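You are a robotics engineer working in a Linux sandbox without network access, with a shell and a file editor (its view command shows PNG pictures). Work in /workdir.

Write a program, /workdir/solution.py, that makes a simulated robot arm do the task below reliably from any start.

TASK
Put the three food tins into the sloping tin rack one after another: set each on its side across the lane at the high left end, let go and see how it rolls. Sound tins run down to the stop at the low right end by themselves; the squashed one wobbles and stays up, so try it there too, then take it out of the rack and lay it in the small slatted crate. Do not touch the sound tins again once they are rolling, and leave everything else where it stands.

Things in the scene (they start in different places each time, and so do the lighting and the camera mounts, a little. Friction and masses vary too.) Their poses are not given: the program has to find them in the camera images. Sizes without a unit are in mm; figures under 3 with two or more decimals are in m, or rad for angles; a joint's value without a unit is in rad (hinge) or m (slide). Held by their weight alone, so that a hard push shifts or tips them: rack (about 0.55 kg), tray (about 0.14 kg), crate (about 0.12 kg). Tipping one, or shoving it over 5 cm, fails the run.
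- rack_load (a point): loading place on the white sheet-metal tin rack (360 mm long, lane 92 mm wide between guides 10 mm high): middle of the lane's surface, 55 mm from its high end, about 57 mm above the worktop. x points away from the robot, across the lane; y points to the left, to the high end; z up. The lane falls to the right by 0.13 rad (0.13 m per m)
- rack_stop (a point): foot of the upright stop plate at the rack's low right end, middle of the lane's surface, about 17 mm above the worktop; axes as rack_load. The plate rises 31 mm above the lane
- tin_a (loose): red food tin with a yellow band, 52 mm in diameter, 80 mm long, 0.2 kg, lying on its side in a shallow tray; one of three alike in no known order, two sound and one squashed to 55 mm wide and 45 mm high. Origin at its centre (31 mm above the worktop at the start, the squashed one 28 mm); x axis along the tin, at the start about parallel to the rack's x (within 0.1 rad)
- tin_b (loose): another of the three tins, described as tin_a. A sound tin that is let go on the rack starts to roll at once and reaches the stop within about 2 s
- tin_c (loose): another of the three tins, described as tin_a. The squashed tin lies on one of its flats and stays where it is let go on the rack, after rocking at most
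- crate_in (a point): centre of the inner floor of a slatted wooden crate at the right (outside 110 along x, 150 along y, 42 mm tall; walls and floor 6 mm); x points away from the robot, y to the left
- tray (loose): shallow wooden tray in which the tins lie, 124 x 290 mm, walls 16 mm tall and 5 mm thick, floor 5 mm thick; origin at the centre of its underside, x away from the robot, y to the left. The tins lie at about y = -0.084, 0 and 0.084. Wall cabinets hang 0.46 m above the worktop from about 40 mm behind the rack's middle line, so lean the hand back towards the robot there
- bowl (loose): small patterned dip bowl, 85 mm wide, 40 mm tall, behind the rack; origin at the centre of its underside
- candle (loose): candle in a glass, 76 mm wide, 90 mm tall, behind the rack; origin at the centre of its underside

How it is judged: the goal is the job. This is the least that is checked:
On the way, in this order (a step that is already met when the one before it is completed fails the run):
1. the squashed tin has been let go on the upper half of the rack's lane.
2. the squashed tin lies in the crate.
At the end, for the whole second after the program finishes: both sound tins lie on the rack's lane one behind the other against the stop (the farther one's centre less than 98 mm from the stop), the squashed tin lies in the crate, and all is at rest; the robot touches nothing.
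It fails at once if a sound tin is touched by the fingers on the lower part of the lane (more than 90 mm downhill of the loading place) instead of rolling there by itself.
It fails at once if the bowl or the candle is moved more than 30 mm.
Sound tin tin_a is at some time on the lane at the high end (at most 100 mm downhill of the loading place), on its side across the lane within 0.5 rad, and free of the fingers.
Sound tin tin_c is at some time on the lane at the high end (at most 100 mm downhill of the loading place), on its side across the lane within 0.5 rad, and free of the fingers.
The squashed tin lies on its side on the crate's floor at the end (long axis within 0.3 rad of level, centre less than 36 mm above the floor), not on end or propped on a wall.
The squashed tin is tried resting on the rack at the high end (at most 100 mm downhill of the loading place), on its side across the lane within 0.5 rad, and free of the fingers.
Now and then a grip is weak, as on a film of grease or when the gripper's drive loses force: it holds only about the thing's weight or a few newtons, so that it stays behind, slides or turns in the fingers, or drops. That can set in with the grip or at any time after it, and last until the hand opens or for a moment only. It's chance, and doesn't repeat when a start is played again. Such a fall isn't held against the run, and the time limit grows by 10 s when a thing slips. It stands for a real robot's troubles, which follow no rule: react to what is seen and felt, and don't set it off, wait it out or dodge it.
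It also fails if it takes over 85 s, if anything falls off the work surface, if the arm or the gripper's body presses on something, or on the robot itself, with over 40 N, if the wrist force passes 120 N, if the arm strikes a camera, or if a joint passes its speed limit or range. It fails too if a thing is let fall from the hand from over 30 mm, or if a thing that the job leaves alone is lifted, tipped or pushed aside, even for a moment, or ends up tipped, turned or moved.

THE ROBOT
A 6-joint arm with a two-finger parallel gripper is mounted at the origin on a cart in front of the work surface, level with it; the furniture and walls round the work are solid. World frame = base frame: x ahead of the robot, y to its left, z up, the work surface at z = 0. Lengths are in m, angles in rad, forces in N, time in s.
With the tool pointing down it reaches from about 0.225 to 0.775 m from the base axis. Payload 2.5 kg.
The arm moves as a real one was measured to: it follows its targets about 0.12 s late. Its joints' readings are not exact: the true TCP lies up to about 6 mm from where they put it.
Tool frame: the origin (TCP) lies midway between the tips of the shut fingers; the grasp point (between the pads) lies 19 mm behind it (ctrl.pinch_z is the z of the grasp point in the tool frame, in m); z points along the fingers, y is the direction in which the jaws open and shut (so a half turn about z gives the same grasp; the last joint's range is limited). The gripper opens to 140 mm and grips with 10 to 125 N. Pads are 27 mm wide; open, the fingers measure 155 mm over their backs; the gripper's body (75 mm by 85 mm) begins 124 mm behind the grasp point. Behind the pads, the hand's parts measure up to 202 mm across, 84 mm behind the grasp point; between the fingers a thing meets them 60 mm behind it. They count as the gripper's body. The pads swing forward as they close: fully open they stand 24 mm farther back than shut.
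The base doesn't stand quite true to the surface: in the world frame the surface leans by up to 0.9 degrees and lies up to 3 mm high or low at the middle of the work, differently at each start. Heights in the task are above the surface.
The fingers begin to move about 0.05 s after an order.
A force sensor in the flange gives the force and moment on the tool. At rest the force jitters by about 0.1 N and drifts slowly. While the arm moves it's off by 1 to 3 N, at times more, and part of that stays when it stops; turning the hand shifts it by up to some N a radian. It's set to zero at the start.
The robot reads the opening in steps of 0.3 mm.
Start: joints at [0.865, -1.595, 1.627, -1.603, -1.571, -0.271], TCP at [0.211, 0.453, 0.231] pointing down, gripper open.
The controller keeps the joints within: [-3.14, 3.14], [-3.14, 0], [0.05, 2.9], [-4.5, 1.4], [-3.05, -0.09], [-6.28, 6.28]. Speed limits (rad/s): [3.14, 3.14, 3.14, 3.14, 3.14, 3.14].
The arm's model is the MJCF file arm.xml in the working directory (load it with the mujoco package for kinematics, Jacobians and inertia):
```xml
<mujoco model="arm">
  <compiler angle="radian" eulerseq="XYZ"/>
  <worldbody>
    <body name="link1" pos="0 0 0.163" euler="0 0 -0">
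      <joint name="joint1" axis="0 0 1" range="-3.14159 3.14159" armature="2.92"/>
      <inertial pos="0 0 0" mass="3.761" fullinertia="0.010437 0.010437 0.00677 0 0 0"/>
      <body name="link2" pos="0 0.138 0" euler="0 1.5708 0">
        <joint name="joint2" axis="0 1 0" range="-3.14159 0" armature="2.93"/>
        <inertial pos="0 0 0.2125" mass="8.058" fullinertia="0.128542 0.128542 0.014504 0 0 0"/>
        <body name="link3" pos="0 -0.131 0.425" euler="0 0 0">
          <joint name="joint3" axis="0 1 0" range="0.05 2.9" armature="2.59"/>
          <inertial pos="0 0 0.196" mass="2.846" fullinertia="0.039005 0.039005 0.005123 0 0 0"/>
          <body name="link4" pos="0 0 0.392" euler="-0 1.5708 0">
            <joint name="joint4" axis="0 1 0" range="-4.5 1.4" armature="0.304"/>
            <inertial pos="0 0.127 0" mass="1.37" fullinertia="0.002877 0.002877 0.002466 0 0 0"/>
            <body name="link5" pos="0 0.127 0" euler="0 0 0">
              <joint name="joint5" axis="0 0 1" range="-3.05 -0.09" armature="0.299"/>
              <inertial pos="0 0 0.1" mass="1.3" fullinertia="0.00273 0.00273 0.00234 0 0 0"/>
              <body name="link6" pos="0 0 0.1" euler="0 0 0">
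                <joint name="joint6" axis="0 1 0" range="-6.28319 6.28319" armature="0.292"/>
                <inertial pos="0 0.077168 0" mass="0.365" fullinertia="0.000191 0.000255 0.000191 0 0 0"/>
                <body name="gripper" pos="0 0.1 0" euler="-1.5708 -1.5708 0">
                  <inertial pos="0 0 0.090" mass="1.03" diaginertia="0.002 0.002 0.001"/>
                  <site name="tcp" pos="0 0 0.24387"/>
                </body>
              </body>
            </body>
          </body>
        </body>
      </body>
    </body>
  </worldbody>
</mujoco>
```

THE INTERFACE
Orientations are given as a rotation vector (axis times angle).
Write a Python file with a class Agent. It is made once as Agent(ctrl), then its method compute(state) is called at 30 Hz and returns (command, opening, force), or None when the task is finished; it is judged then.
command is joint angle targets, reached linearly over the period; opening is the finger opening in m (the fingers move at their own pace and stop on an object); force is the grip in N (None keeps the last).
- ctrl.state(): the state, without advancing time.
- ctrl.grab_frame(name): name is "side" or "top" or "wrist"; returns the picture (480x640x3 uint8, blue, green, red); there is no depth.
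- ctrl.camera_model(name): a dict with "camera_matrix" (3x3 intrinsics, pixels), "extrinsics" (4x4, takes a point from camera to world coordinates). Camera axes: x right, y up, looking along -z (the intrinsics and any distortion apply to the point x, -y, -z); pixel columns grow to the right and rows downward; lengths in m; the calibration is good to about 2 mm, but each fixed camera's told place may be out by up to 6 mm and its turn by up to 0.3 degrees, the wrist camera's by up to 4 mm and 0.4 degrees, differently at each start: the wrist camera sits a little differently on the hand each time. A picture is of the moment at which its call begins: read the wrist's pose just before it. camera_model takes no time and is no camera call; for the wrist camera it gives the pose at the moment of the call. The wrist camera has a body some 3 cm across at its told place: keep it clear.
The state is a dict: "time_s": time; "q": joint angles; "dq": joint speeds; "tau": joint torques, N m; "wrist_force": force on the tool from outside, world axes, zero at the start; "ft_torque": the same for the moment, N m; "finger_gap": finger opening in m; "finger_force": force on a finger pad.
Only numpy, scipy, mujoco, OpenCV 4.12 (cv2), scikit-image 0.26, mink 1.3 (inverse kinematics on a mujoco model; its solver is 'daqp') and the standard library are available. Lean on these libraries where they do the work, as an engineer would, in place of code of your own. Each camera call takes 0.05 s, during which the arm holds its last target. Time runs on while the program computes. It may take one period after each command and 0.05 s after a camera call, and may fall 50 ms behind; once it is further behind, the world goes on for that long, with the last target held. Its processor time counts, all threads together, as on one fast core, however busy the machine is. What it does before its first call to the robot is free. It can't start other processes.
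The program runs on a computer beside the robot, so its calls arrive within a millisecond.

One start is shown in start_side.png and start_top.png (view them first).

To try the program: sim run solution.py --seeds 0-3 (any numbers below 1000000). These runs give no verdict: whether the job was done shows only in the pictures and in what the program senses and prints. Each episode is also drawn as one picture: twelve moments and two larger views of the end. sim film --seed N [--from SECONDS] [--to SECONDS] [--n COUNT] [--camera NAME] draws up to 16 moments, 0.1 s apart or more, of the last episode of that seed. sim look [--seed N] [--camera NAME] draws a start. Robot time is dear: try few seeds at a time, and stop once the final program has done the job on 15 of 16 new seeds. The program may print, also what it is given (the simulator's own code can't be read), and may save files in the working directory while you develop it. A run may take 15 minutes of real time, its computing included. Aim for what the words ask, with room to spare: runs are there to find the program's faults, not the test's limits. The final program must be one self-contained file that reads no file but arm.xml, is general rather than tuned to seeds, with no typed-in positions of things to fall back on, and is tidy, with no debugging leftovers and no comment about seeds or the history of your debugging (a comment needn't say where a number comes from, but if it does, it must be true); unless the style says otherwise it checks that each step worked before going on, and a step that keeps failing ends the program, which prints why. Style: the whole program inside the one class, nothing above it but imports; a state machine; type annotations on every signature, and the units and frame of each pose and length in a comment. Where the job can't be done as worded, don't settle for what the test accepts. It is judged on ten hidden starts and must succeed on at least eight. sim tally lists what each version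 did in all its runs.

```bash
cd /workdir; ls -la; sim --help; nproc; python -V
```

View /workdir/start_side.png

View /workdir/start_top.png

```text
total 776
drwxr-xr-x  3 agent agent   4096 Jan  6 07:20 .
drwxr-xr-x 23 root  root    4096 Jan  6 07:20 ..
-rw-r--r--  1 agent agent   1910 Jan  1  1970 arm.xml
drwxr-xr-x  2 agent agent   4096 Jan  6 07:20 pics
-rw-r--r--  1 agent agent 402123 Jan  1  1970 start_side.png
-rw-r--r--  1 agent agent 371117 Jan  1  1970 start_top.png
usage: sim [-h] {run,look,film,tally} ...

positional arguments:
  {run,look,film,tally}

options:
  -h, --help            show this help message and exit
4
Python 3.13.15
```

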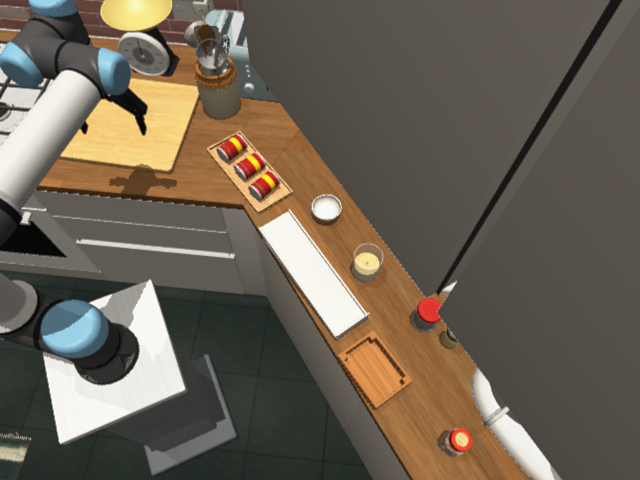

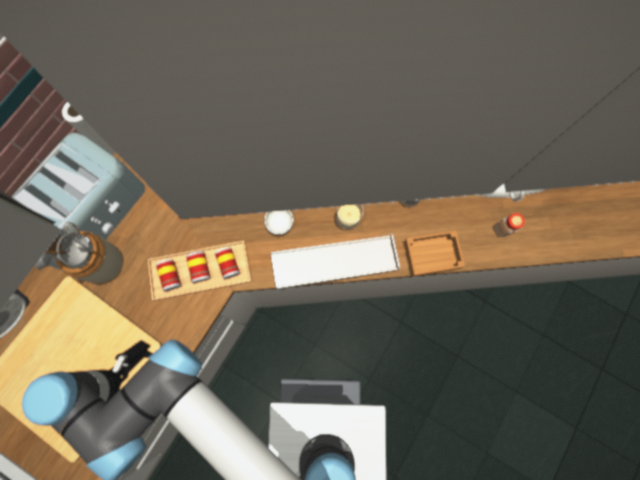

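```bash
cd /workdir; for c in run look film tally; do sim $c --help; done; ls pics; cat arm.xml | head -5
cat > probe.py <<'E'
import numpy as np, cv2, pickle
class Agent:
    def __init__(s, ctrl):
        s.c=ctrl
        print([a for a in dir(ctrl) if not a.startswith('_')], ctrl.pinch_z)
        st=ctrl.state(); print(st)
        d={}
        for n in ['side','top','wrist']:
            m=ctrl.camera_model(n); print(n,m)
            d[n]=(ctrl.grab_frame(n),m)
        d['st']=st
        import time
        pickle.dump(d,open('data/p_%d.pkl'%(time.time()*1000),'wb'))
    def compute(s,st): return None
E
mkdir -p data; sim run probe.py --seeds 0
```

```text
usage: sim run [-h] [--seeds SEEDS] [--film] program

positional arguments:
  program

options:
  -h, --help     show this help message and exit
  --seeds SEEDS
  --film
usage: sim look [-h] [--seed SEED] [--camera CAMERA]

options:
  -h, --help       show this help message and exit
  --seed SEED
  --camera CAMERA
usage: sim film [-h] [--seed SEED] [--from START] [--to STOP] [--n N]
                [--camera CAMERA]

options:
  -h, --help       show this help message and exit
  --seed SEED
  --from START
  --to STOP
  --n N
  --camera CAMERA
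usage: sim tally [-h] [program]

positional arguments:
  program

options:
  -h, --help  show this help message and exit
<mujoco model="arm">
  <compiler angle="radian" eulerseq="XYZ"/>
  <worldbody>
    <body name="link1" pos="0 0 0.163" euler="0 0 -0">
      <joint name="joint1" axis="0 0 1" range="-3.14159 3.14159" armature="2.92"/>
seed 0: ran (1.45 s)
  peaks (forces smoothed over 0.04 s; joint_speed as a share of its limit): {'wrist_N': 0.03, 'joint_speed': 0.0}
  printed:
    ['Unreachable', 'camera_model', 'grab_frame', 'pinch_z', 'state'] -0.0188
    {'time_s': 0.0, 'q': array([ 0.864696, -1.5945  ,  1.6272  , -1.6035  , -1.5708  , -0.271308]), 'dq': array([ 0.00140482, -0.00103698, -0.00357478, -0.00052813, -0.00324991,
           -0.00024292]), 'tau': array([-2.86788478e-02, -2.30210999e+01, -2.36829984e+01, -2.62843542e+00,
           -1.32653628e-02,  2.27505616e-03]), 'wrist_force': array([0., 0., 0.]), 'ft_torque': array([-4.53478238e-05, -6.38058368e-04,  3.85968142e-04]), 'finger_force': 0.0, 'finger_gap': 0.13992}
    side {'camera_matrix': array([[487.58790517,   0.        , 314.35596582],
           [  0.        , 487.58790517, 238.22587559],
           [  0.        ,   0.        ,   1.        ]]), 'extrinsics': array([[ 0.87193   ,  0.43235527, -0.2297977 ,  0.29476687],
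           [-0.48927919,  0.75160556, -0.44237423, -0.52305906],
           [-0.0185456 ,  0.4981546 ,  0.86688988,  1.20246129],
           [ 0.        ,  0.        ,  0.        ,  1.        ]])}
    top {'camera_matrix': array([[460.8857817 ,   0.        , 309.63734811],
           [  0.        , 460.8857817 , 233.96816455],
           [  0.        ,   0.        ,   1.        ]]), 'extrinsics': array([[ 0.09037059,  0.96734683, -0.23679796,  0.30544686],
           [-0.99588236,  0.08606353, -0.02848502,  0.04571378],
           [-0.00717522,  0.23839712,  0.97114125,  1.34434197],
           [ 0.        ,  0.        ,  0.        ,  1.        ]])}
    wrist {'camera_matrix': array([[483.00022356,   0.        , 318.93444416],
           [  0.        , 483.00022356, 236.52206906],
           [  0.        ,   0.        ,   1.        ]]), 'extrinsics': array([[ 9.07091440e-01,  4.11421034e-01,  8.89823169e-02,
             2.24526864e-01],
           [-4.20933135e-01,  8.86267465e-01,  1.93249261e-01,
             5.25392619e-01],
           [ 6.44678277e-04, -2.12750356e-01,  9.77106376e-01,
             4.55280655e-01],
           [ 0.00000000e+00,  0.00000000e+00,  0.00000000e+00,
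             1.00000000e+00]])}
1 run
```

```bash
cd /workdir; ls pics data; for s in 1 2 3 4; do sim look --seed $s --camera top; done; sim look --seed 1 --camera wrist; sim look --seed 2; ls pics
```

```text
data:
p_1799220080632.pkl

pics:
picture: /workdir/pics/look_1.png
picture: /workdir/pics/look_2.png
picture: /workdir/pics/look_3.png
picture: /workdir/pics/look_4.png
picture: /workdir/pics/look_5.png
picture: /workdir/pics/look_6.png
look_1.png
look_2.png
look_3.png
look_4.png
look_5.png
look_6.png
```

```bash
cd /workdir; python -c "
import cv2,numpy as np
im=[cv2.imread(f'pics/look_{i}.png') for i in range(1,7)]
print([i.shape for i in im])
im=[cv2.resize(i,(640,480)) for i in im]
cv2.imwrite('m.png',np.vstack([np.hstack(im[:3]),np.hstack(im[3:])]))"
```

View /workdir/m.png

```text
[(480, 640, 3), (480, 640, 3), (480, 640, 3), (480, 640, 3), (480, 640, 3), (480, 640, 3)]
```

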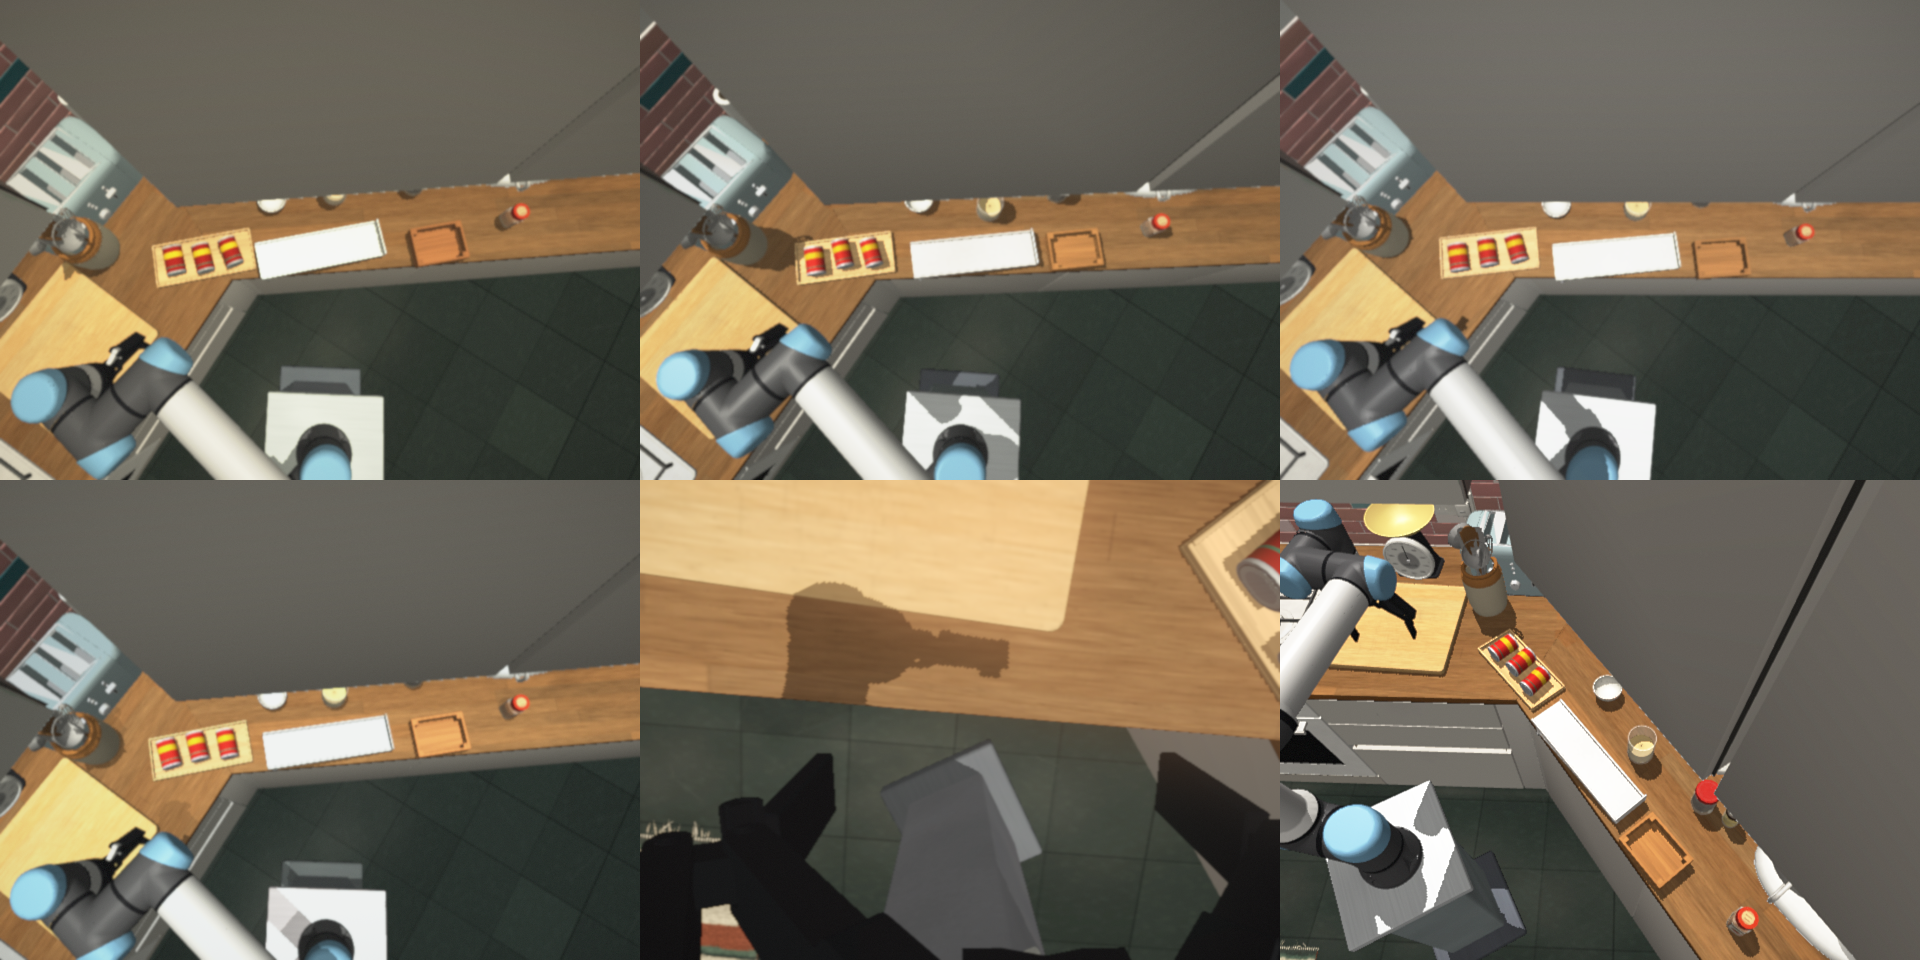

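```bash
cd /workdir; sed -i '/print/d' probe.py; sed -i "s/^        d={}/        st=ctrl.state(); d={}/; s/            d\[n\]=(ctrl.grab_frame(n),m)/            m=ctrl.camera_model(n); d[n]=(ctrl.grab_frame(n),m)/" probe.py; sim run probe.py --seeds 1-7 | tail -3; ls data
cat > util.py <<'E'
import numpy as np, cv2, pickle, glob, mujoco
def proj(m,P):
    T=np.linalg.inv(m['extrinsics']);p=(P@T[:3,:3].T+T[:3,3])*[1,-1,-1]
    u=p@m['camera_matrix'].T
    return u[...,:2]/u[...,2:]
def ortho(im,m,z,x0=0.3,x1=0.75,y0=-0.55,y1=0.65,r=0.001):
    X,Y=np.meshgrid(np.arange(x1,x0,-r),np.arange(y1,y0,-r),indexing='ij')
    u=proj(m,np.stack([X,Y,0*X+z],-1)).astype('f4')
    return cv2.remap(im,u[...,0],u[...,1],cv2.INTER_CUBIC)
E
python -c "
from util import *
fs=sorted(glob.glob('data/p_*'))
rows=[]
for f in fs[:4]:
    d=pickle.load(open(f,'rb'))
    rows.append(np.hstack([ortho(*d[n],0.035,0.35,0.7) for n in ['top','side']]))
cv2.imwrite('m.png',np.vstack(rows))
m=mujoco.MjModel.from_xml_path('arm.xml');da=mujoco.MjData(m)
np.set_printoptions(precision=4,suppress=True)
for f in fs[:3]:
    d=pickle.load(open(f,'rb'));da.qpos[:]=d['st']['q'];mujoco.mj_forward(m,da)
    T=np.eye(4);T[:3,:3]=da.site_xmat[0].reshape(3,3);T[:3,3]=da.site_xpos[0]
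    print(T);print(np.linalg.inv(T)@d['wrist'][1]['extrinsics'],d['wrist'][1]['camera_matrix'])
"
```

View /workdir/m.png

```text
seed 7: ran (1.45 s)
  peaks (forces smoothed over 0.04 s; joint_speed as a share of its limit): {'wrist_N': 0.04, 'joint_speed': 0.0}
7 run
p_1799220080632.pkl
p_1799220125347.pkl
p_1799220125893.pkl
p_1799220126438.pkl
p_1799220126727.pkl
p_1799220132299.pkl
p_1799220132486.pkl
p_1799220133270.pkl
[[ 0.4212  0.907   0.      0.2106]
 [ 0.907  -0.4212 -0.      0.4535]
 [-0.      0.     -1.      0.2312]
 [ 0.      0.      0.      1.    ]]
[[ 0.0003  0.9771  0.2127  0.0711]
 [ 1.     -0.0002 -0.0007 -0.0177]
 [-0.0006  0.2127 -0.9771 -0.2241]
 [ 0.      0.      0.      1.    ]] [[483.0002   0.     318.9344]
 [  0.     483.0002 236.5221]
 [  0.       0.       1.    ]]
[[ 0.4212  0.907   0.      0.2106]
 [ 0.907  -0.4212 -0.      0.4535]
 [-0.      0.     -1.      0.2312]
 [ 0.      0.      0.      1.    ]]
[[ 0.0003  0.9771  0.2127  0.0711]
 [ 1.     -0.0002 -0.0007 -0.0177]
 [-0.0006  0.2127 -0.9771 -0.2241]
 [ 0.      0.      0.      1.    ]] [[483.0002   0.     318.9344]
 [  0.     483.0002 236.5221]
 [  0.       0.       1.    ]]
[[ 0.4212  0.907   0.      0.2106]
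 [ 0.907  -0.4212 -0.      0.4535]
 [-0.      0.     -1.      0.2312]
 [ 0.      0.      0.      1.    ]]
[[ 0.0003  0.9771  0.2127  0.0711]
 [ 1.     -0.0002 -0.0007 -0.0177]
 [-0.0006  0.2127 -0.9771 -0.2241]
 [ 0.      0.      0.      1.    ]] [[483.0002   0.     318.9344]
 [  0.     483.0002 236.5221]
 [  0.       0.       1.    ]]
```

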